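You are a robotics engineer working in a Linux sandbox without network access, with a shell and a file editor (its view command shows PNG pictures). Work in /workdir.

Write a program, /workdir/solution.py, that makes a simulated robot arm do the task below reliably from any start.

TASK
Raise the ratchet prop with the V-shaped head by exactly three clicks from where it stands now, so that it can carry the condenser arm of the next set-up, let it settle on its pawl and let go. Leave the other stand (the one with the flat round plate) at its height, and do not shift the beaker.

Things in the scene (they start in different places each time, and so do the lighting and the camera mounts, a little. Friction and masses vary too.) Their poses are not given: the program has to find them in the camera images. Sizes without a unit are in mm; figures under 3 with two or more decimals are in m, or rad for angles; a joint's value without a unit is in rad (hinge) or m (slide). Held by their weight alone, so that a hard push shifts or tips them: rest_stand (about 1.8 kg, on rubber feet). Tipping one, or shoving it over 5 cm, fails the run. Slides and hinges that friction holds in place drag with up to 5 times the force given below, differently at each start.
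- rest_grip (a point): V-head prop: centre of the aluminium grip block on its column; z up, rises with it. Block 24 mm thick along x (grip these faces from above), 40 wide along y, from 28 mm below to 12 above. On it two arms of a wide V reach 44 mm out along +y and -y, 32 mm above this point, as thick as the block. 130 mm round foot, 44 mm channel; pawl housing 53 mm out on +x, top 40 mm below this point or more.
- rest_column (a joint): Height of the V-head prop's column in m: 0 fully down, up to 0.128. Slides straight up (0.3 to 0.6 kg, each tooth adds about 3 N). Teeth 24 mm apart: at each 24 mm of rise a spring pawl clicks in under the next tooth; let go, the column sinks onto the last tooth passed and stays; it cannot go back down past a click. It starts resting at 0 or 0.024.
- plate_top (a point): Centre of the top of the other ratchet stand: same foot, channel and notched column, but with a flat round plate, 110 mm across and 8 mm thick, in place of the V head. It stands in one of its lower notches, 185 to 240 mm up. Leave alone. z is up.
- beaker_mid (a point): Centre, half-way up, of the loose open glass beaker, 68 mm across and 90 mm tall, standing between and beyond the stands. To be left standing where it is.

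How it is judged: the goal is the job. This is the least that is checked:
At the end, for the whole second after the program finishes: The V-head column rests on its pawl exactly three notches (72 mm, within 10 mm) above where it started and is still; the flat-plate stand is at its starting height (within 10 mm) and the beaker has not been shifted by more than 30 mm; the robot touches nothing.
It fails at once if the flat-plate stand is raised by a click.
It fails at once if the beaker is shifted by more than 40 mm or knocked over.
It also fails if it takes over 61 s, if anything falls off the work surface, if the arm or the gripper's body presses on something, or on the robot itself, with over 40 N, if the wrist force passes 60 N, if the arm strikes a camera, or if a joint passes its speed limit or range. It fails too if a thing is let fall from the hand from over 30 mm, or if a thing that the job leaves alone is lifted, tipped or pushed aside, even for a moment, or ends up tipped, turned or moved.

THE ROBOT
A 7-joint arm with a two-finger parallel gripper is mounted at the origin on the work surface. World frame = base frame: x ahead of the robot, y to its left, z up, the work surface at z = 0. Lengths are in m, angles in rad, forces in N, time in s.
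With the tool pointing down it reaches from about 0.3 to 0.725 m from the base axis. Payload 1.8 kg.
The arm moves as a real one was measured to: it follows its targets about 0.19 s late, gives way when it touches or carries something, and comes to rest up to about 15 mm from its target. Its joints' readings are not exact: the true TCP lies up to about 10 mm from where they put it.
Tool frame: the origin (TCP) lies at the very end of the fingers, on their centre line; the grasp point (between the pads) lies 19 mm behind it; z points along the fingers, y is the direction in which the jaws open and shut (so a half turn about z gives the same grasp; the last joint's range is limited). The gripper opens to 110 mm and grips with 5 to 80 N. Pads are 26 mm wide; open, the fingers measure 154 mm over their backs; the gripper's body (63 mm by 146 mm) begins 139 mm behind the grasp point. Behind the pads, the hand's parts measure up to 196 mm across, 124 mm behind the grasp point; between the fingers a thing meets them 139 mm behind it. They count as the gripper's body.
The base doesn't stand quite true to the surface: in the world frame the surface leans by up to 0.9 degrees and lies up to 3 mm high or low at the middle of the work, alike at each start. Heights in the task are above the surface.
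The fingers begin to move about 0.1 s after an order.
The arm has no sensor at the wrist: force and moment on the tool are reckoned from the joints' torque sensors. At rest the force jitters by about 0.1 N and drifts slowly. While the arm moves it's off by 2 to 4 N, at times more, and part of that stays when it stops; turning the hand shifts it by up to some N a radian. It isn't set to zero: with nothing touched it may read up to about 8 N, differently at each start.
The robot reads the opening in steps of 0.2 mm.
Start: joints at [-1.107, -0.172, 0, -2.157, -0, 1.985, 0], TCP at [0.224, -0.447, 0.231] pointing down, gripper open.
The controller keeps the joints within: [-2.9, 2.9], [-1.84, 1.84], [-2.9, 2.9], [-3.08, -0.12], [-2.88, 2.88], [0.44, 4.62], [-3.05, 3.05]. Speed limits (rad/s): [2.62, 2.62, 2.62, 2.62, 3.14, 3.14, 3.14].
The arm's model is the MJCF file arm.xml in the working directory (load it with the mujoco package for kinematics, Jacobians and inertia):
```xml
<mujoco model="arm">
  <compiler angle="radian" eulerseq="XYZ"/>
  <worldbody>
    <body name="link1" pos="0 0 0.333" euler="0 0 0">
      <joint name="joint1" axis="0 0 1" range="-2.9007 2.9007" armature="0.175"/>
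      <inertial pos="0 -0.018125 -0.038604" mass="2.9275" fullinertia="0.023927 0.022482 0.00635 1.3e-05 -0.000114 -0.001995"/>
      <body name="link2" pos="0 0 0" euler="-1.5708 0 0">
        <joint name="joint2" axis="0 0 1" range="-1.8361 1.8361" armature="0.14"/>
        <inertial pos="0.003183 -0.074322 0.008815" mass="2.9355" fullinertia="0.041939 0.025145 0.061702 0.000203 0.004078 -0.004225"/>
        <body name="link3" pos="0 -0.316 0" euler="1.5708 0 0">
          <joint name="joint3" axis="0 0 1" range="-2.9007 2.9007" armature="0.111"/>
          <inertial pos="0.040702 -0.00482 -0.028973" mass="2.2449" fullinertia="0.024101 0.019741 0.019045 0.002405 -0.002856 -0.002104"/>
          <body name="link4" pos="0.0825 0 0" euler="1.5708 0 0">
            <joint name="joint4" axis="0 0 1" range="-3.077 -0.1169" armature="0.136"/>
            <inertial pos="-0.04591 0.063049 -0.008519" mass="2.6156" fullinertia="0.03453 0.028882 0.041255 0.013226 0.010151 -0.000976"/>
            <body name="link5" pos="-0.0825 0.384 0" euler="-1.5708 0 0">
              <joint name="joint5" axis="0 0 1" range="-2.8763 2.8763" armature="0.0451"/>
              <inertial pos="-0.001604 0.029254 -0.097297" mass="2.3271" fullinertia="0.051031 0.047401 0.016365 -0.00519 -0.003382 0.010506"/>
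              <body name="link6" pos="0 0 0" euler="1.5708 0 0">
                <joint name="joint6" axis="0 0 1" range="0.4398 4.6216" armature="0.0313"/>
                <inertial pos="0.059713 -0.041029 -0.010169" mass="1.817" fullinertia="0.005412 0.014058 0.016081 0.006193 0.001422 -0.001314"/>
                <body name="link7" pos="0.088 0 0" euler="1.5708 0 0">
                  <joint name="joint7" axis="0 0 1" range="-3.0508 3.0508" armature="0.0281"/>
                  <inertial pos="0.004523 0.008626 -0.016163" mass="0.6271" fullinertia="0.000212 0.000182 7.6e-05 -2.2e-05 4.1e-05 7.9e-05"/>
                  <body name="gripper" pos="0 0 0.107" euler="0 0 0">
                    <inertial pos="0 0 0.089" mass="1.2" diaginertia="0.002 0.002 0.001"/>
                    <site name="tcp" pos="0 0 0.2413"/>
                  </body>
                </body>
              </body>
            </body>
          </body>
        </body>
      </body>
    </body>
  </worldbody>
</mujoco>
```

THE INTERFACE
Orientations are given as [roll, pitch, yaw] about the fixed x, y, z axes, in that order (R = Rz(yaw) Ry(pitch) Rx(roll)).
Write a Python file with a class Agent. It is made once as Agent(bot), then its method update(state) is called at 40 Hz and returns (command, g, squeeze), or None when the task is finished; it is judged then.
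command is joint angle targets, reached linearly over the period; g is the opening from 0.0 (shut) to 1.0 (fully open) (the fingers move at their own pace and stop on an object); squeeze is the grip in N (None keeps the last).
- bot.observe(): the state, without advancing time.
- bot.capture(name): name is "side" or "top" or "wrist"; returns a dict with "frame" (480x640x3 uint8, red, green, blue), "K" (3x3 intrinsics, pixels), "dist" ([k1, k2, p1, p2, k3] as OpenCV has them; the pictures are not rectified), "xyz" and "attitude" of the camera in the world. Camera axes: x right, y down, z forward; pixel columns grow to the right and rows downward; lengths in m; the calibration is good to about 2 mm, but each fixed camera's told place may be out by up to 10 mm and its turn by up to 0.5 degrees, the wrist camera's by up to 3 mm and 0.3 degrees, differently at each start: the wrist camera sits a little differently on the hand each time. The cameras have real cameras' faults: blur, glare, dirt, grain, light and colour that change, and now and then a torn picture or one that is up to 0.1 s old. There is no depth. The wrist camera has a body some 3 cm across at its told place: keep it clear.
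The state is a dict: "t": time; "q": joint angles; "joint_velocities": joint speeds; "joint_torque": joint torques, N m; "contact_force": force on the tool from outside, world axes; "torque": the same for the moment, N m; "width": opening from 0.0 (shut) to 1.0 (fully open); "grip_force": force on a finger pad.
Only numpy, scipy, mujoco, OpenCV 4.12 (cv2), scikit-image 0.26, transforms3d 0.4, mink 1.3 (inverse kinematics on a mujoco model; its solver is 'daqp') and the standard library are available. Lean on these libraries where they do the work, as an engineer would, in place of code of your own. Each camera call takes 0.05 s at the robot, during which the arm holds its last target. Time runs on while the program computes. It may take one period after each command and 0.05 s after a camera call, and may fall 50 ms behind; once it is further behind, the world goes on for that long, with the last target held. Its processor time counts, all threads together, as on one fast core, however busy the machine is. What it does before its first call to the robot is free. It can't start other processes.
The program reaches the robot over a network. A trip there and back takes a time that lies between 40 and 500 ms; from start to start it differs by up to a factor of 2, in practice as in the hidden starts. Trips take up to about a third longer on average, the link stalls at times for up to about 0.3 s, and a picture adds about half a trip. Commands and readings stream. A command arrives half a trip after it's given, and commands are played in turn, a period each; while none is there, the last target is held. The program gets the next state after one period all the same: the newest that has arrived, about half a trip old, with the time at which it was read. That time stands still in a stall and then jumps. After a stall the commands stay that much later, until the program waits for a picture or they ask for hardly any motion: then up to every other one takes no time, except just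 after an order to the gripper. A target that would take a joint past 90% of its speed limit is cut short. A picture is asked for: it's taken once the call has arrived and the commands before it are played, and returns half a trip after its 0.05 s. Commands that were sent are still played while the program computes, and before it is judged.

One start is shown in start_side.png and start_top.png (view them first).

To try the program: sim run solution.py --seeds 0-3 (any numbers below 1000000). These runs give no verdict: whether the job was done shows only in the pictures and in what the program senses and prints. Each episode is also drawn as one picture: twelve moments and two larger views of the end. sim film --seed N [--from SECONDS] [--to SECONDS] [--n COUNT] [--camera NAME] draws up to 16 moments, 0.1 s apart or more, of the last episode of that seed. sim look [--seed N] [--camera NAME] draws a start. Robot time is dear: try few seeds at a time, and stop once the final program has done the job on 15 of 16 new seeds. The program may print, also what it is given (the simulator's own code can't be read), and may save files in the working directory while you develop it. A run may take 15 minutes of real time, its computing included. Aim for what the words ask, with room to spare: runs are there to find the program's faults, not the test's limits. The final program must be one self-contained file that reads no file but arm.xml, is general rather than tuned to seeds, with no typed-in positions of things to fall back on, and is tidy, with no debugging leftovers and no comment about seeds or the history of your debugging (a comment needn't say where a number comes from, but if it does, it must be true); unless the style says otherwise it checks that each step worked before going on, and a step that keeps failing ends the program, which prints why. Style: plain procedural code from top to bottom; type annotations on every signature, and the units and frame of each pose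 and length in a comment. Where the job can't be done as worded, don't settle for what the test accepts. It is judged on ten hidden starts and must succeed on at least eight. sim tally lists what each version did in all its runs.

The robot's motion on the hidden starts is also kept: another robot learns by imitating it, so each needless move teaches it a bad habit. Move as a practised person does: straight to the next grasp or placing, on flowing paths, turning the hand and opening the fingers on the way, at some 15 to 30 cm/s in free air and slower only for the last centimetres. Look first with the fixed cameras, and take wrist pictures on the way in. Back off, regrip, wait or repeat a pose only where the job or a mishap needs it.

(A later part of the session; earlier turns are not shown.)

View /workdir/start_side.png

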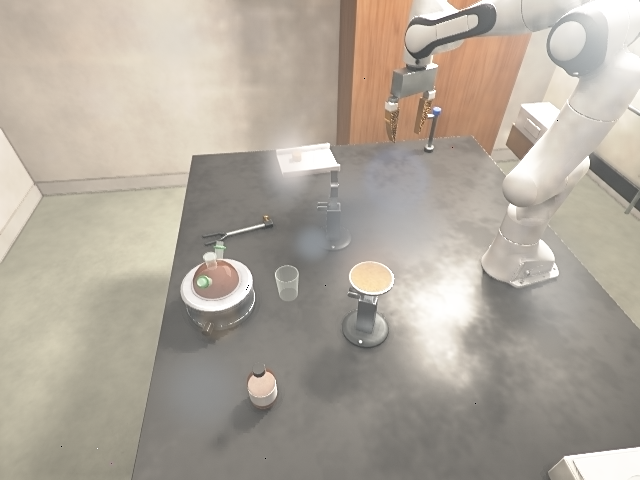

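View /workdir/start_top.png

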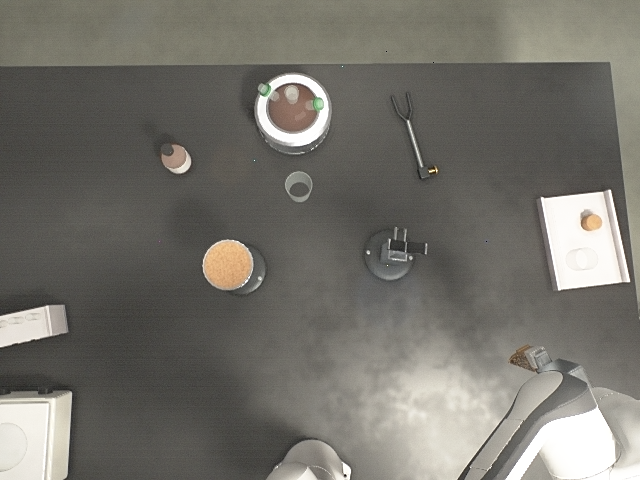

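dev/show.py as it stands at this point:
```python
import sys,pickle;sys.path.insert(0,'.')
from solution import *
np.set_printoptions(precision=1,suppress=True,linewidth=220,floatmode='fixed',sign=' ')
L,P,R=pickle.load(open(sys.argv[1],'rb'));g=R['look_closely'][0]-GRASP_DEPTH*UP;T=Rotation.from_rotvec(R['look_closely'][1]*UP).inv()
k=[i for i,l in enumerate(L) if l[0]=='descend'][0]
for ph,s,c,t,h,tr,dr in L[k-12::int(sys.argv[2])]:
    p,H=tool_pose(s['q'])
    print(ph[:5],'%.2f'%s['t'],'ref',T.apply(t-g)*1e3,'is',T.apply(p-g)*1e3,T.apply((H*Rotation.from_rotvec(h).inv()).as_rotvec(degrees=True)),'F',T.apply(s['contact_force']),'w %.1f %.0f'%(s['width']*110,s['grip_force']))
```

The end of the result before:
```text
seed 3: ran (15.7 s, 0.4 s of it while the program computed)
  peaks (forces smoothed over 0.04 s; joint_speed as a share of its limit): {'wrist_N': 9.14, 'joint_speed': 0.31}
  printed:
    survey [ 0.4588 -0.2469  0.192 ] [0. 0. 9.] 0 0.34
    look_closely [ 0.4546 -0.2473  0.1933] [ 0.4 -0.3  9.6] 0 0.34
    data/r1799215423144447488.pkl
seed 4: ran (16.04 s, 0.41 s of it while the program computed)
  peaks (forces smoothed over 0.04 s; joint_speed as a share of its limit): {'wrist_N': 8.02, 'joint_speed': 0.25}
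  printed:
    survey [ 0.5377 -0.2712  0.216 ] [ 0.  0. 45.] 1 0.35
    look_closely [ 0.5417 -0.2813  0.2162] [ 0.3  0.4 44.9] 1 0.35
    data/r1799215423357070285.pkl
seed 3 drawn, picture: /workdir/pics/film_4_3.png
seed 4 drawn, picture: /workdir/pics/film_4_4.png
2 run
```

```bash
cd /workdir; python dev/show.py data/r1799215423144447488.pkl 3; python dev/show.py data/r1799215423357070285.pkl 5
```

View /workdir/pics/film_4_3.png

```text
fly_o 2.83 ref [ 4.2 -0.3 85.0] is [-15.9  -6.4 125.7] [-0.2 -0.0  2.8] F [ 1.1 -0.5  0.9] w 109.9 0
fly_o 2.89 ref [ 4.2 -0.3 84.7] is [ -1.2   2.4 118.1] [-0.2 -0.1  2.1] F [ 1.7 -0.4  1.3] w 109.9 0
fly_o 2.98 ref [ 4.2 -0.3 84.7] is [  14.7    9.9  105.1] [-0.3 -0.2  1.2] F [ 3.2  0.7  0.7] w 109.9 0
fly_o 3.06 ref [ 4.2 -0.3 84.7] is [ 20.1  11.7  92.1] [-0.3 -0.2  0.8] F [ 3.1  1.5 -0.3] w 109.9 0
desce 3.12 ref [ 4.2 -0.3 84.7] is [ 19.3  10.8  82.8] [-0.1 -0.0  0.5] F [ 2.8 -0.3 -0.9] w 109.9 0
desce 3.79 ref [ 4.1 -0.3 84.3] is [  9.0   1.1  79.3] [-0.1 -0.2 -1.0] F [ 0.0 -0.8 -0.7] w 109.9 0
desce 3.87 ref [ 3.8 -0.2 82.7] is [  9.0   1.1  79.3] [-0.1 -0.1 -1.1] F [-0.3 -0.6 -0.7] w 109.9 0
desce 3.97 ref [ 3.2 -0.2 79.4] is [  9.0   1.1  79.3] [-0.2 -0.1 -1.2] F [ 0.0 -0.3 -0.7] w 109.9 0
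desce 4.06 ref [ 2.3 -0.1 74.5] is [  9.0   1.1  79.3] [-0.3 -0.0 -1.3] F [ 0.0 -0.4 -0.7] w 109.9 0
desce 4.12 ref [ 1.5 -0.0 68.7] is [  9.0   1.1  79.3] [-0.4  0.1 -1.4] F [-0.2 -0.5 -0.6] w 109.9 0
desce 4.19 ref [  0.8   0.1  62.7] is [  9.0   1.1  79.3] [-0.4  0.1 -1.4] F [-0.1 -0.4 -0.7] w 109.9 0
desce 4.28 ref [  0.4   0.1  56.7] is [  8.9   1.0  79.3] [-0.5  0.2 -1.2] F [ 0.4 -0.2 -0.7] w 109.9 0
desce 4.35 ref [  0.2   0.1  50.7] is [  8.2   0.1  79.2] [-0.5  0.2 -0.7] F [-0.2  0.1 -0.2] w 109.7 0
desce 4.42 ref [  0.1   0.1  44.7] is [ 6.1 -1.4 78.4] [-0.5  0.3 -0.4] F [-0.2  0.1  1.0] w 108.5 0
desce 4.48 ref [  0.1   0.1  38.7] is [ 3.5 -3.5 75.9] [-0.4  0.2 -0.1] F [-0.1 -0.3  2.1] w 106.8 0
desce 4.55 ref [  0.1   0.1  32.7] is [ 1.0 -5.5 71.5] [-0.3  0.1  0.1] F [-0.1 -0.8  1.8] w 104.2 0
desce 4.62 ref [  0.1   0.1  26.8] is [-1.6 -6.7 64.8] [-0.2  0.1  0.3] F [ 0.6  0.4  1.4] w 100.6 0
desce 4.70 ref [  0.1   0.1  20.8] is [-4.0 -6.8 57.5] [-0.1  0.1  0.5] F [-0.2  0.1  0.8] w 97.0 0
desce 4.76 ref [  0.1   0.1  14.8] is [-5.6 -6.2 52.1] [-0.0  0.1  0.6] F [-0.3  0.6  0.2] w 93.9 0
desce 4.83 ref [ 0.1  0.1  9.1] is [-6.9 -5.3 45.5] [ 0.0  0.1  0.7] F [ 0.2  1.4  1.4] w 90.1 0
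desce 4.96 ref [ 0.1  0.1  4.5] is [-7.8 -4.2 35.5] [ 0.1  0.1  0.6] F [ 0.1  0.3  0.3] w 83.9 0
desce 5.03 ref [ 0.1  0.1  1.5] is [-8.0 -3.8 29.7] [ 0.1  0.1  0.6] F [ 0.7 -0.1 -0.2] w 80.0 0
desce 5.10 ref [ 0.1  0.1  0.2] is [-8.2 -3.4 24.5] [ 0.1  0.1  0.6] F [ 1.5 -0.7  0.6] w 76.5 0
desce 5.17 ref [ 0.1  0.1  0.0] is [-8.2 -2.9 18.7] [ 0.1  0.1  0.6] F [ 1.2 -0.3 -0.7] w 72.6 0
desce 5.23 ref [ 0.1  0.1  0.0] is [-7.7 -2.2 14.1] [ 0.1  0.1  0.6] F [ 1.0  0.4 -0.4] w 69.8 0
desce 5.31 ref [ 0.1  0.1  0.0] is [-6.4 -0.8  8.2] [ 0.1  0.1  0.6] F [ 1.2  0.5  0.2] w 65.9 0
desce 5.39 ref [ 0.1  0.1  0.0] is [-4.9  1.0  2.0] [ 0.1  0.1  0.6] F [ 1.0 -0.3 -0.0] w 61.9 0
desce 5.48 ref [ 0.1  0.1  0.0] is [-3.7  2.5 -2.8] [ 0.1  0.1  0.5] F [ 1.3 -0.7  0.0] w 58.5 0
desce 5.54 ref [ 0.1  0.1  0.0] is [-3.0  3.2 -4.3] [ 0.2  0.2  0.4] F [ 1.7 -0.6 -0.4] w 57.3 0
desce 5.62 ref [ 0.1  0.1  0.0] is [-2.5  3.8 -4.7] [ 0.2  0.2  0.4] F [ 1.6 -0.4 -0.0] w 56.4 0
desce 5.70 ref [ 0.1  0.1  0.0] is [-1.7  4.2 -4.3] [ 0.1  0.2  0.3] F [ 1.8 -0.5 -0.0] w 56.1 0
grip 5.78 ref [ 0.1  0.1  0.0] is [-0.6  4.1 -3.4] [ 0.1  0.1  0.2] F [ 2.0 -0.6 -0.1] w 55.9 0
grip 6.38 ref [ 0.1  0.1  0.0] is [ 3.5  1.5 -0.8] [-0.1 -0.2 -0.0] F [ 1.7  0.4 -0.1] w 55.9 0
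grip 6.45 ref [ 0.1  0.1  0.0] is [ 3.6  1.5 -0.9] [-0.1 -0.2 -0.0] F [ 1.5  0.4  0.2] w 55.9 0
grip 6.53 ref [ 0.1  0.1  0.0] is [ 3.6  1.4 -0.9] [-0.1 -0.2 -0.0] F [ 1.6  0.5  0.3] w 55.9 0
grip 6.60 ref [ 0.1  0.1  0.0] is [ 3.6  1.4 -0.9] [-0.1 -0.2 -0.0] F [ 1.6  0.6  0.4] w 55.9 0
grip 6.68 ref [ 0.1  0.1  0.0] is [ 3.7  1.4 -0.9] [-0.1 -0.2 -0.0] F [ 1.6  0.6  0.3] w 55.9 0
grip 6.76 ref [ 0.1  0.1  0.0] is [ 3.7  1.4 -0.9] [-0.1 -0.2 -0.0] F [ 1.7  0.7  0.3] w 55.9 0
grip 6.83 ref [ 0.1  0.1  0.0] is [ 3.7  1.4 -0.9] [-0.1 -0.2 -0.0] F [ 1.5  0.6  0.5] w 54.0 0
grip 6.89 ref [ 0.1  0.1  0.0] is [ 3.7  1.4 -0.9] [-0.1 -0.2 -0.0] F [ 1.7  0.5  0.4] w 50.2 0
grip 6.99 ref [ 0.1  0.1  0.0] is [ 3.7  1.4 -0.9] [-0.1 -0.2 -0.0] F [ 1.6  0.5  0.3] w 41.1 0
grip 7.07 ref [ 0.1  0.1  0.0] is [ 3.7  1.4 -0.9] [-0.1 -0.2 -0.0] F [ 1.5  0.5  0.4] w 33.7 0
grip 7.08 ref [ 0.1  0.1  0.0] is [ 3.7  1.4 -0.9] [-0.1 -0.2 -0.0] F [ 1.6  0.6  0.4] w 32.3 0
grip 7.14 ref [ 0.1  0.1  0.0] is [ 3.7  1.4 -0.9] [-0.1 -0.2 -0.0] F [ 1.4  0.7  0.4] w 27.7 0
raise 7.29 ref [ 2.7  1.3 -1.1] is [ 2.7  1.3 -1.1] [-0.0  0.0 -0.0] F [-1.3  1.4  3.8] w 22.5 40
raise 7.32 ref [ 2.7  1.3 -0.5] is [ 2.7  1.3 -1.1] [-0.0 -0.0 -0.0] F [-1.2  1.7  3.8] w 22.5 40
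raise 7.42 ref [ 2.7  1.3  1.8] is [ 2.7  1.3 -1.1] [-0.0 -0.0 -0.0] F [-1.2  1.6  4.1] w 22.5 40
raise 7.53 ref [ 2.7  1.3  6.0] is [ 2.7  1.3 -1.1] [-0.0 -0.0 -0.0] F [-1.3  1.5  3.9] w 22.5 40
raise 7.61 ref [  2.7   1.3  11.2] is [ 2.7  1.3 -1.1] [-0.0 -0.0 -0.0] F [-1.2  1.5  4.0] w 22.5 40
raise 7.67 ref [  2.7   1.3  16.4] is [ 2.7  1.3 -1.1] [-0.0 -0.0 -0.0] F [-1.2  1.6  4.1] w 22.5 40
raise 7.75 ref [  2.7   1.3  21.7] is [ 2.7  1.3 -1.1] [-0.0 -0.0 -0.0] F [-1.2  1.5  4.0] w 22.5 40
raise 7.79 ref [  2.7   1.3  26.9] is [ 2.7  1.3 -1.0] [ 0.0  0.0 -0.0] F [-0.5  1.0  1.7] w 22.5 40
raise 7.83 ref [  2.7   1.3  32.2] is [ 2.6  1.4 -0.9] [ 0.0  0.0 -0.0] F [ 1.1 -0.3 -2.4] w 22.5 40
raise 7.90 ref [  2.7   1.3  37.4] is [ 2.1  1.7 -0.4] [ 0.1  0.1 -0.0] F [ 2.3 -1.8 -7.5] w 22.2 40
raise 8.03 ref [  2.7   1.3  42.7] is [ 2.2  1.3  5.4] [ 0.3  0.3 -0.0] F [ 2.6 -0.4 -7.0] w 22.2 40
raise 8.10 ref [  2.7   1.3  47.9] is [  2.2   1.3  11.2] [ 0.4  0.5 -0.0] F [ 1.7 -1.1 -9.5] w 22.2 40
raise 8.19 ref [  2.7   1.3  53.2] is [  2.3   1.2  17.9] [ 0.5  0.6 -0.0] F [ 1.0 -1.7 -8.9] w 22.2 40
raise 8.26 ref [  2.7   1.3  58.4] is [  2.2   1.2  23.3] [ 0.5  0.6 -0.0] F [ 1.0 -0.8 -7.4] w 22.2 40
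raise 8.33 ref [  2.7   1.3  63.7] is [  2.2   1.2  29.9] [ 0.5  0.5 -0.0] F [ 1.3 -1.7 -7.7] w 22.2 40
raise 8.41 ref [  2.7   1.3  68.9] is [  2.1   1.2  35.9] [ 0.4  0.5 -0.0] F [ 1.7 -2.2 -9.4] w 22.2 40
raise 8.48 ref [  2.7   1.3  74.2] is [  2.0   1.1  40.6] [ 0.4  0.5 -0.0] F [ 0.9 -1.1 -8.9] w 22.2 40
raise 8.58 ref [  2.7   1.3  78.6] is [  2.2   1.1  47.2] [ 0.4  0.4 -0.0] F [ 1.7 -0.6 -7.8] w 22.2 40
raise 8.66 ref [  2.7   1.3  81.1] is [  2.1   1.1  52.9] [ 0.3  0.4 -0.0] F [ 1.4 -0.6 -8.1] w 22.2 40
raise 8.73 ref [  2.7   1.3  81.9] is [  1.9   1.3  58.5] [ 0.3  0.3 -0.0] F [ 0.8 -0.1 -9.5] w 22.2 40
raise 8.80 ref [  2.7   1.3  81.9] is [  1.7   1.5  62.4] [ 0.3  0.3 -0.0] F [ 0.7 -0.6 -9.6] w 22.2 40
raise 8.85 ref [  2.7   1.3  81.9] is [  1.7   1.5  65.2] [ 0.3  0.2 -0.0] F [ 0.9 -0.9 -8.9] w 22.2 40
raise 8.93 ref [  2.7   1.3  81.9] is [  1.8   1.4  70.1] [ 0.2  0.2  0.0] F [ 0.6 -1.0 -7.7] w 22.2 40
raise 9.00 ref [  2.7   1.3  81.9] is [  1.9   1.4  75.9] [ 0.2  0.1  0.0] F [ 1.2 -1.3 -7.4] w 22.2 40
raise 9.07 ref [  2.7   1.3  81.9] is [  1.8   1.5  80.6] [ 0.1  0.1  0.0] F [ 0.6 -0.6 -7.9] w 22.2 40
raise 9.18 ref [  2.7   1.3  81.9] is [  1.6   1.7  82.4] [ 0.1  0.0  0.0] F [ 0.3 -0.8 -7.5] w 22.2 40
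raise 9.21 ref [  2.7   1.3  81.9] is [  1.6   1.7  82.4] [ 0.1  0.0  0.0] F [ 0.5 -1.1 -7.7] w 22.2 40
raise 9.28 ref [  2.7   1.3  81.9] is [  1.6   1.6  82.4] [ 0.1  0.0  0.0] F [ 0.4 -1.0 -7.6] w 22.2 40
raise 9.35 ref [  2.7   1.3  81.9] is [  1.6   1.6  82.4] [ 0.1  0.0  0.0] F [ 0.5 -1.0 -7.3] w 22.2 40
raise 9.43 ref [  2.7   1.3  81.9] is [  1.6   1.6  82.4] [ 0.1  0.0  0.0] F [ 0.4 -0.9 -7.4] w 22.2 40
raise 9.53 ref [  2.7   1.3  81.9] is [  1.6   1.6  82.4] [ 0.1  0.0  0.0] F [ 0.5 -1.1 -7.4] w 22.2 40
raise 9.59 ref [  2.7   1.3  81.6] is [  1.6   1.6  82.4] [ 0.1  0.0  0.0] F [ 0.4 -1.0 -7.3] w 22.2 40
raise 9.67 ref [  2.7   1.3  80.3] is [  1.6   1.6  82.4] [ 0.1  0.0  0.0] F [ 0.5 -1.0 -7.3] w 22.2 40
raise 9.74 ref [  2.7   1.3  77.9] is [  1.6   1.6  82.4] [ 0.1  0.0  0.0] F [ 0.5 -1.0 -7.5] w 22.2 40
raise 9.84 ref [  2.7   1.3  74.9] is [  1.6   1.6  82.4] [ 0.1  0.0  0.0] F [ 0.5 -1.0 -7.4] w 22.2 40
raise 9.92 ref [  2.7   1.3  72.1] is [  1.6   1.6  82.4] [ 0.1  0.0  0.0] F [ 0.5 -1.0 -7.3] w 22.2 40
raise 9.97 ref [  2.7   1.3  70.0] is [  1.6   1.6  82.4] [ 0.1  0.0  0.0] F [ 0.5 -0.9 -7.4] w 22.2 40
raise 10.07 ref [  2.7   1.3  69.1] is [  1.4   1.8  82.1] [ 0.1  0.0  0.0] F [ 0.9 -0.9 -4.6] w 22.2 40
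raise 10.14 ref [  2.7   1.3  68.9] is [  1.7   1.5  80.0] [ 0.0 -0.0  0.0] F [ 0.8 -1.0 -2.4] w 22.5 40
raise 10.21 ref [  2.7   1.3  68.9] is [  1.6   1.7  75.9] [-0.0 -0.1  0.0] F [ 0.8 -1.7 -2.5] w 22.5 40
raise 10.28 ref [  2.7   1.3  68.9] is [  1.5   1.8  70.5] [-0.1 -0.1  0.0] F [-0.2 -1.7 11.4] w 22.5 40
raise 10.36 ref [  2.7   1.3  68.9] is [  2.6   1.1  70.5] [-0.2 -0.2  0.0] F [-2.6  0.2  4.6] w 22.5 40
raise 10.41 ref [  2.7   1.3  68.9] is [  2.5   1.1  70.4] [-0.3 -0.2 -0.0] F [-2.2 -0.0  5.3] w 22.5 40
raise 10.48 ref [  2.7   1.3  68.9] is [  2.5   1.1  70.5] [-0.3 -0.2 -0.0] F [-2.4 -0.0  5.1] w 22.5 40
raise 10.52 ref [  2.7   1.3  68.9] is [  2.5   1.1  70.5] [-0.3 -0.2 -0.0] F [-2.3 -0.1  5.0] w 22.5 40
raise 10.59 ref [  2.7   1.3  68.9] is [  2.5   1.1  70.5] [-0.3 -0.2 -0.0] F [-2.3  0.1  4.7] w 22.5 40
raise 10.74 ref [  2.7   1.3  68.9] is [  2.5   1.1  70.5] [-0.3 -0.2 -0.0] F [-2.1 -0.0  4.7] w 22.5 40
raise 10.80 ref [  2.7   1.3  68.9] is [  2.5   1.1  70.5] [-0.3 -0.2 -0.0] F [-2.2  0.0  4.7] w 22.5 40
raise 10.86 ref [  2.7   1.3  68.9] is [  2.5   1.1  70.5] [-0.3 -0.2 -0.0] F [-2.1 -0.0  4.6] w 22.5 40
raise 10.90 ref [  2.7   1.3  68.9] is [  2.5   1.1  70.5] [-0.3 -0.2 -0.0] F [-2.2 -0.1  4.6] w 22.5 40
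let_g 11.57 ref [  2.7   1.3  68.9] is [  2.5   1.1  70.5] [-0.3 -0.2 -0.0] F [-2.3  0.1  4.7] w 22.5 40
let_g 11.64 ref [  2.7   1.3  68.9] is [  2.5   1.1  70.5] [-0.3 -0.2 -0.0] F [-2.3  0.1  4.6] w 22.5 40
let_g 11.68 ref [  2.7   1.3  68.9] is [  2.5   1.1  70.5] [-0.3 -0.2 -0.0] F [-2.3  0.0  4.5] w 22.5 40
let_g 11.75 ref [  2.7   1.3  68.9] is [  2.5   1.1  70.5] [-0.3 -0.2 -0.0] F [-2.3 -0.0  4.6] w 22.5 40
let_g 11.85 ref [  2.7   1.3  68.9] is [  2.5   1.1  70.5] [-0.3 -0.2 -0.0] F [-2.3  0.0  4.6] w 22.5 40
let_g 11.93 ref [  2.7   1.3  68.9] is [  2.8   1.0  70.5] [-0.3 -0.2 -0.0] F [ 0.2 -0.4 -0.0] w 29.4 0
let_g 12.01 ref [  2.7   1.3  69.6] is [  3.4   1.2  70.4] [-0.4 -0.2  0.0] F [ 0.1 -0.3 -0.1] w 49.2 0
let_g 12.08 ref [  2.7   1.3  73.8] is [  3.8   1.7  70.2] [-0.4 -0.3  0.1] F [ 0.1 -0.3 -0.1] w 54.5 0
let_g 12.16 ref [  2.7   1.3  83.1] is [  4.1   2.1  70.2] [-0.4 -0.3  0.2] F [ 0.2 -0.3 -0.5] w 55.7 0
let_g 12.22 ref [  2.7   1.3  95.9] is [  4.2   2.2  70.1] [-0.4 -0.3  0.2] F [ 0.1 -0.2 -0.3] w 55.9 0
let_g 12.28 ref [   2.7    1.3  109.4] is [  4.3   2.2  70.1] [-0.4 -0.3  0.2] F [ 0.3 -0.3 -0.3] w 55.9 0
let_g 12.35 ref [   2.7    1.3  122.9] is [  4.3   2.2  70.2] [-0.4 -0.3  0.2] F [ 0.3 -0.3 -0.3] w 55.9 0
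let_g 12.45 ref [   2.7    1.3  136.3] is [  4.3   2.2  70.2] [-0.4 -0.3  0.2] F [-0.1 -0.3 -0.7] w 55.9 0
let_g 12.53 ref [   2.7    1.3  147.2] is [  4.2   2.3  72.7] [-0.4 -0.2  0.2] F [ 0.2  0.4 -2.6] w 55.9 0
let_g 12.61 ref [   2.7    1.3  153.3] is [  3.4   3.0  81.1] [-0.1  0.1  0.2] F [ 1.2  0.0 -4.0] w 55.9 0
let_g 12.69 ref [   2.7    1.3  154.9] is [  3.3   3.2  97.9] [-0.0  0.3  0.2] F [-0.4 -0.6 -1.0] w 55.9 0
fly_o 3.02 ref [  4.3  10.0  86.0] is [-42.1  32.1 117.0] [-0.3 -0.1 -2.7] F [-3.6  1.1  1.3] w 109.9 0
fly_o 3.12 ref [  4.3  10.0  85.8] is [-17.2  26.3 112.5] [-0.2 -0.1 -1.5] F [-1.3  1.0  1.0] w 109.9 0
fly_o 3.22 ref [  4.3  10.0  85.8] is [   5.5   20.6  104.6] [-0.0 -0.1 -0.4] F [ 0.5  0.1  0.9] w 109.9 0
desce 3.97 ref [  4.2   9.8  85.4] is [  7.8   5.7  82.5] [-0.3 -0.1 -0.2] F [-0.4  1.0 -0.7] w 109.9 0
desce 4.08 ref [  3.4   8.1  81.9] is [  7.8   5.7  82.5] [-0.3 -0.1 -0.2] F [-0.2  1.1 -0.7] w 109.9 0
desce 4.28 ref [  2.0   4.8  73.9] is [  7.8   5.7  82.5] [-0.4 -0.3 -0.2] F [-0.3  0.7 -0.7] w 109.9 0
desce 4.40 ref [  0.7   2.0  64.0] is [  7.8   5.7  82.5] [-0.5 -0.4 -0.1] F [-0.6  0.7 -0.5] w 109.9 0
desce 4.53 ref [-0.0  0.4 54.1] is [  7.7   5.7  82.5] [-0.6 -0.5  0.0] F [-0.3  0.6 -0.4] w 109.9 0
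desce 4.67 ref [-0.1  0.1 44.2] is [  5.8   6.7  80.0] [-0.3 -0.4  0.1] F [-0.2  0.9  0.3] w 107.8 0
desce 4.74 ref [-0.1  0.1 34.2] is [  3.6   6.5  76.2] [-0.2 -0.3  0.1] F [-0.2  1.0  1.5] w 105.4 0
desce 4.92 ref [-0.1  0.1 24.3] is [-0.8  3.8 59.7] [-0.0 -0.1  0.1] F [-0.1  0.5  0.5] w 96.8 0
desce 5.00 ref [-0.1  0.1 14.4] is [-1.7  3.1 52.1] [ 0.1 -0.1  0.1] F [-0.7  0.8 -0.6] w 93.2 0
desce 5.08 ref [-0.1  0.1  5.6] is [-2.1  2.7 45.0] [ 0.2 -0.0  0.1] F [-1.0  1.1 -0.7] w 89.4 0
desce 5.28 ref [-0.1  0.1  0.9] is [-2.5  2.5 29.5] [ 0.3  0.1  0.1] F [-1.5  0.4  1.0] w 80.0 0
desce 5.41 ref [-0.1  0.1  0.0] is [-2.4  1.7 21.1] [ 0.2  0.1  0.1] F [-0.7  1.1  0.5] w 73.8 0
desce 5.53 ref [-0.1  0.1  0.0] is [-2.3  1.1 11.7] [ 0.2  0.1  0.1] F [-1.2  0.4  0.4] w 67.6 0
desce 5.67 ref [-0.1  0.1  0.0] is [-2.1  0.8  1.1] [ 0.2  0.1  0.2] F [-1.4  1.0 -0.6] w 61.2 0
desce 5.75 ref [-0.1  0.1  0.0] is [-2.0  1.0 -2.8] [ 0.2  0.1  0.2] F [-1.2  1.3 -1.0] w 58.5 0
desce 5.92 ref [-0.1  0.1  0.0] is [-1.4  1.0 -4.3] [ 0.3  0.2  0.3] F [-1.4  1.2 -0.6] w 56.1 0
grip 5.99 ref [-0.1  0.1  0.0] is [-1.2  1.1 -4.3] [ 0.3  0.2  0.3] F [-1.5  1.3 -0.4] w 56.1 0
grip 6.74 ref [-0.1  0.1  0.0] is [-0.1 -0.3 -3.9] [ 0.0  0.1  0.0] F [-2.0  0.9 -0.1] w 55.9 0
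grip 6.87 ref [-0.1  0.1  0.0] is [-0.1 -0.3 -3.9] [ 0.0  0.1  0.0] F [-2.0  0.7 -0.2] w 55.9 0
grip 7.00 ref [-0.1  0.1  0.0] is [-0.1 -0.3 -3.9] [ 0.0  0.1  0.0] F [-2.0  0.8 -0.3] w 55.9 0
grip 7.12 ref [-0.1  0.1  0.0] is [-0.1 -0.3 -3.9] [ 0.0  0.1  0.0] F [-2.0  0.7 -0.2] w 55.9 0
grip 7.22 ref [-0.1  0.1  0.0] is [-0.1 -0.3 -3.9] [ 0.0  0.1  0.0] F [-2.0  0.7 -0.2] w 54.2 0
grip 7.38 ref [-0.1  0.1  0.0] is [-0.1 -0.3 -3.9] [ 0.0  0.1  0.0] F [-2.0  0.8 -0.3] w 42.0 0
grip 7.48 ref [-0.1  0.1  0.0] is [-0.1 -0.3 -3.9] [ 0.0  0.1  0.0] F [-2.1  0.7 -0.1] w 32.3 0
grip 7.62 ref [-0.1  0.1  0.0] is [ 1.8 -0.4 -3.7] [-0.1  0.0  0.1] F [ 0.1  0.1 -1.9] w 24.8 1
raise 7.74 ref [ 2.2 -0.3 -3.1] is [ 2.1 -0.3 -3.7] [-0.0  0.0  0.0] F [-1.1  0.2 -1.3] w 22.2 40
raise 7.84 ref [ 2.2 -0.3  1.8] is [ 2.1 -0.3 -3.7] [-0.0  0.0  0.0] F [-0.9  0.1 -1.1] w 22.2 40
raise 7.99 ref [ 2.2 -0.3 10.3] is [ 2.1 -0.3 -3.7] [-0.0  0.0  0.0] F [-0.9  0.2 -1.2] w 22.2 40
raise 8.05 ref [ 2.2 -0.3 19.0] is [ 2.1 -0.3 -3.7] [-0.0  0.0  0.0] F [-0.8  0.1 -1.3] w 22.2 40
raise 8.15 ref [ 2.2 -0.3 27.8] is [ 2.1 -0.3 -3.7] [-0.0  0.0  0.0] F [-0.9  0.3 -1.2] w 22.2 40
raise 8.37 ref [ 2.2 -0.3 36.5] is [ 2.0 -0.5 -0.6] [ 0.1  0.0 -0.0] F [-0.0  0.2 -8.5] w 22.2 40
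raise 8.45 ref [ 2.2 -0.3 45.3] is [ 1.7 -0.6  6.1] [ 0.2  0.1 -0.0] F [ 0.1  0.9 -9.9] w 22.2 40
raise 8.62 ref [ 2.2 -0.3 54.0] is [ 0.9 -1.1 21.5] [ 0.3  0.1 -0.1] F [ 0.8  0.1 -7.2] w 22.2 40
raise 8.75 ref [ 2.2 -0.3 62.8] is [ 0.7 -0.8 33.7] [ 0.2  0.1 -0.2] F [-1.0 -0.1 -9.3] w 22.2 40
raise 8.83 ref [ 2.2 -0.3 71.5] is [ 0.5 -0.9 39.1] [ 0.2  0.1 -0.2] F [-1.4 -0.6 -7.7] w 22.2 40
raise 8.95 ref [ 2.2 -0.3 77.9] is [ 0.5 -1.1 47.3] [ 0.1  0.1 -0.2] F [-0.7 -0.1 -6.0] w 22.2 40
raise 9.09 ref [ 2.2 -0.3 79.3] is [ 0.3 -0.8 57.6] [ 0.1  0.1 -0.2] F [-0.7 -0.3 -8.5] w 22.2 40
raise 9.20 ref [ 2.2 -0.3 79.3] is [ 0.3 -0.8 63.6] [ 0.1  0.1 -0.2] F [-0.1  0.8 -6.7] w 22.2 40
raise 9.35 ref [ 2.2 -0.3 79.3] is [ 0.3 -0.9 74.7] [ 0.0  0.1 -0.2] F [-0.9  0.7 -6.1] w 22.2 40
raise 9.47 ref [ 2.2 -0.3 79.3] is [ 0.1 -0.6 82.5] [-0.0  0.0 -0.2] F [-1.1  0.1 -6.9] w 22.2 40
raise 9.62 ref [ 2.2 -0.3 79.3] is [ 0.2 -0.7 84.2] [-0.1  0.0 -0.2] F [-0.6  0.3 -5.5] w 22.2 40
raise 9.74 ref [ 2.2 -0.3 79.3] is [ 0.2 -0.7 84.2] [-0.1  0.0 -0.2] F [-0.7  0.1 -5.7] w 22.2 40
raise 9.87 ref [ 2.2 -0.3 79.3] is [ 0.2 -0.7 84.2] [-0.1  0.0 -0.2] F [-0.6  0.0 -5.6] w 22.2 40
raise 10.00 ref [ 2.2 -0.3 78.2] is [ 0.2 -0.7 84.2] [-0.1  0.0 -0.2] F [-0.8  0.2 -5.8] w 22.2 40
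raise 10.12 ref [ 2.2 -0.3 74.3] is [ 0.2 -0.7 84.2] [-0.1  0.0 -0.2] F [-0.6  0.2 -5.8] w 22.2 40
raise 10.22 ref [ 2.2 -0.3 69.4] is [ 0.2 -0.7 84.2] [-0.1  0.0 -0.2] F [-0.7  0.1 -5.9] w 22.2 40
raise 10.36 ref [ 2.2 -0.3 66.6] is [ 0.2 -0.7 84.2] [-0.1  0.0 -0.3] F [-0.6  0.1 -5.7] w 22.2 40
raise 10.50 ref [ 2.2 -0.3 66.3] is [ 0.2 -0.8 82.0] [-0.1  0.0 -0.2] F [-0.4  0.4 -0.7] w 22.2 40
raise 10.62 ref [ 2.2 -0.3 66.3] is [ 0.3 -0.6 74.0] [-0.1  0.0 -0.2] F [ 0.5  0.9 -1.8] w 22.2 40
raise 10.72 ref [ 2.2 -0.3 66.3] is [ 0.8 -0.9 67.9] [-0.2 -0.1 -0.1] F [ 1.0  1.8  4.8] w 22.2 40
raise 10.86 ref [ 2.2 -0.3 66.3] is [ 1.4 -1.0 68.1] [-0.2 -0.1 -0.1] F [-0.7  2.4  1.0] w 22.2 40
raise 10.97 ref [ 2.2 -0.3 66.3] is [ 1.4 -1.0 68.1] [-0.2 -0.1 -0.1] F [-0.6  2.6  1.1] w 22.2 40
raise 11.12 ref [ 2.2 -0.3 66.3] is [ 1.4 -1.0 68.1] [-0.2 -0.1 -0.1] F [-0.7  2.6  1.1] w 22.2 40
raise 11.24 ref [ 2.2 -0.3 66.3] is [ 1.4 -1.0 68.1] [-0.2 -0.1 -0.1] F [-0.8  2.7  1.1] w 22.2 40
let_g 11.82 ref [ 2.2 -0.3 66.3] is [ 1.4 -1.0 68.1] [-0.2 -0.1 -0.1] F [-0.7  2.7  1.2] w 22.2 40
let_g 11.94 ref [ 2.2 -0.3 66.3] is [ 1.4 -1.0 68.1] [-0.2 -0.1 -0.1] F [-0.6  2.6  1.2] w 22.2 40
let_g 11.99 ref [ 2.2 -0.3 66.3] is [ 1.4 -1.0 68.1] [-0.2 -0.1 -0.1] F [-0.6  2.7  1.1] w 22.2 40
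let_g 12.15 ref [ 2.2 -0.3 66.3] is [ 1.4 -1.0 68.1] [-0.2 -0.1 -0.1] F [-0.8  2.8  2.0] w 22.9 18
let_g 12.30 ref [ 2.2 -0.3 67.8] is [ 0.8 -1.3 68.1] [-0.2 -0.2 -0.1] F [-1.4  1.0 -0.6] w 53.0 0
let_g 12.46 ref [ 2.2 -0.3 80.5] is [ 0.0 -1.5 68.1] [-0.2 -0.1 -0.1] F [-1.0  1.4 -0.2] w 55.9 0
let_g 12.54 ref [  2.2  -0.3 102.3] is [ 0.0 -1.5 68.2] [-0.2 -0.1 -0.1] F [-0.9  1.5 -0.2] w 55.9 0
let_g 12.72 ref [  2.2  -0.3 124.8] is [ 0.0 -1.5 68.2] [-0.2 -0.1 -0.1] F [-1.0  1.7 -0.1] w 55.9 0
let_g 12.81 ref [  2.2  -0.3 144.6] is [ 0.1 -1.7 68.4] [-0.3 -0.2 -0.1] F [-1.0  1.4 -1.1] w 55.9 0
let_g 12.95 ref [  2.2  -0.3 152.1] is [-1.0  1.3 79.5] [ 0.3  0.0 -0.1] F [-1.8  1.3 -2.4] w 55.9 0
```

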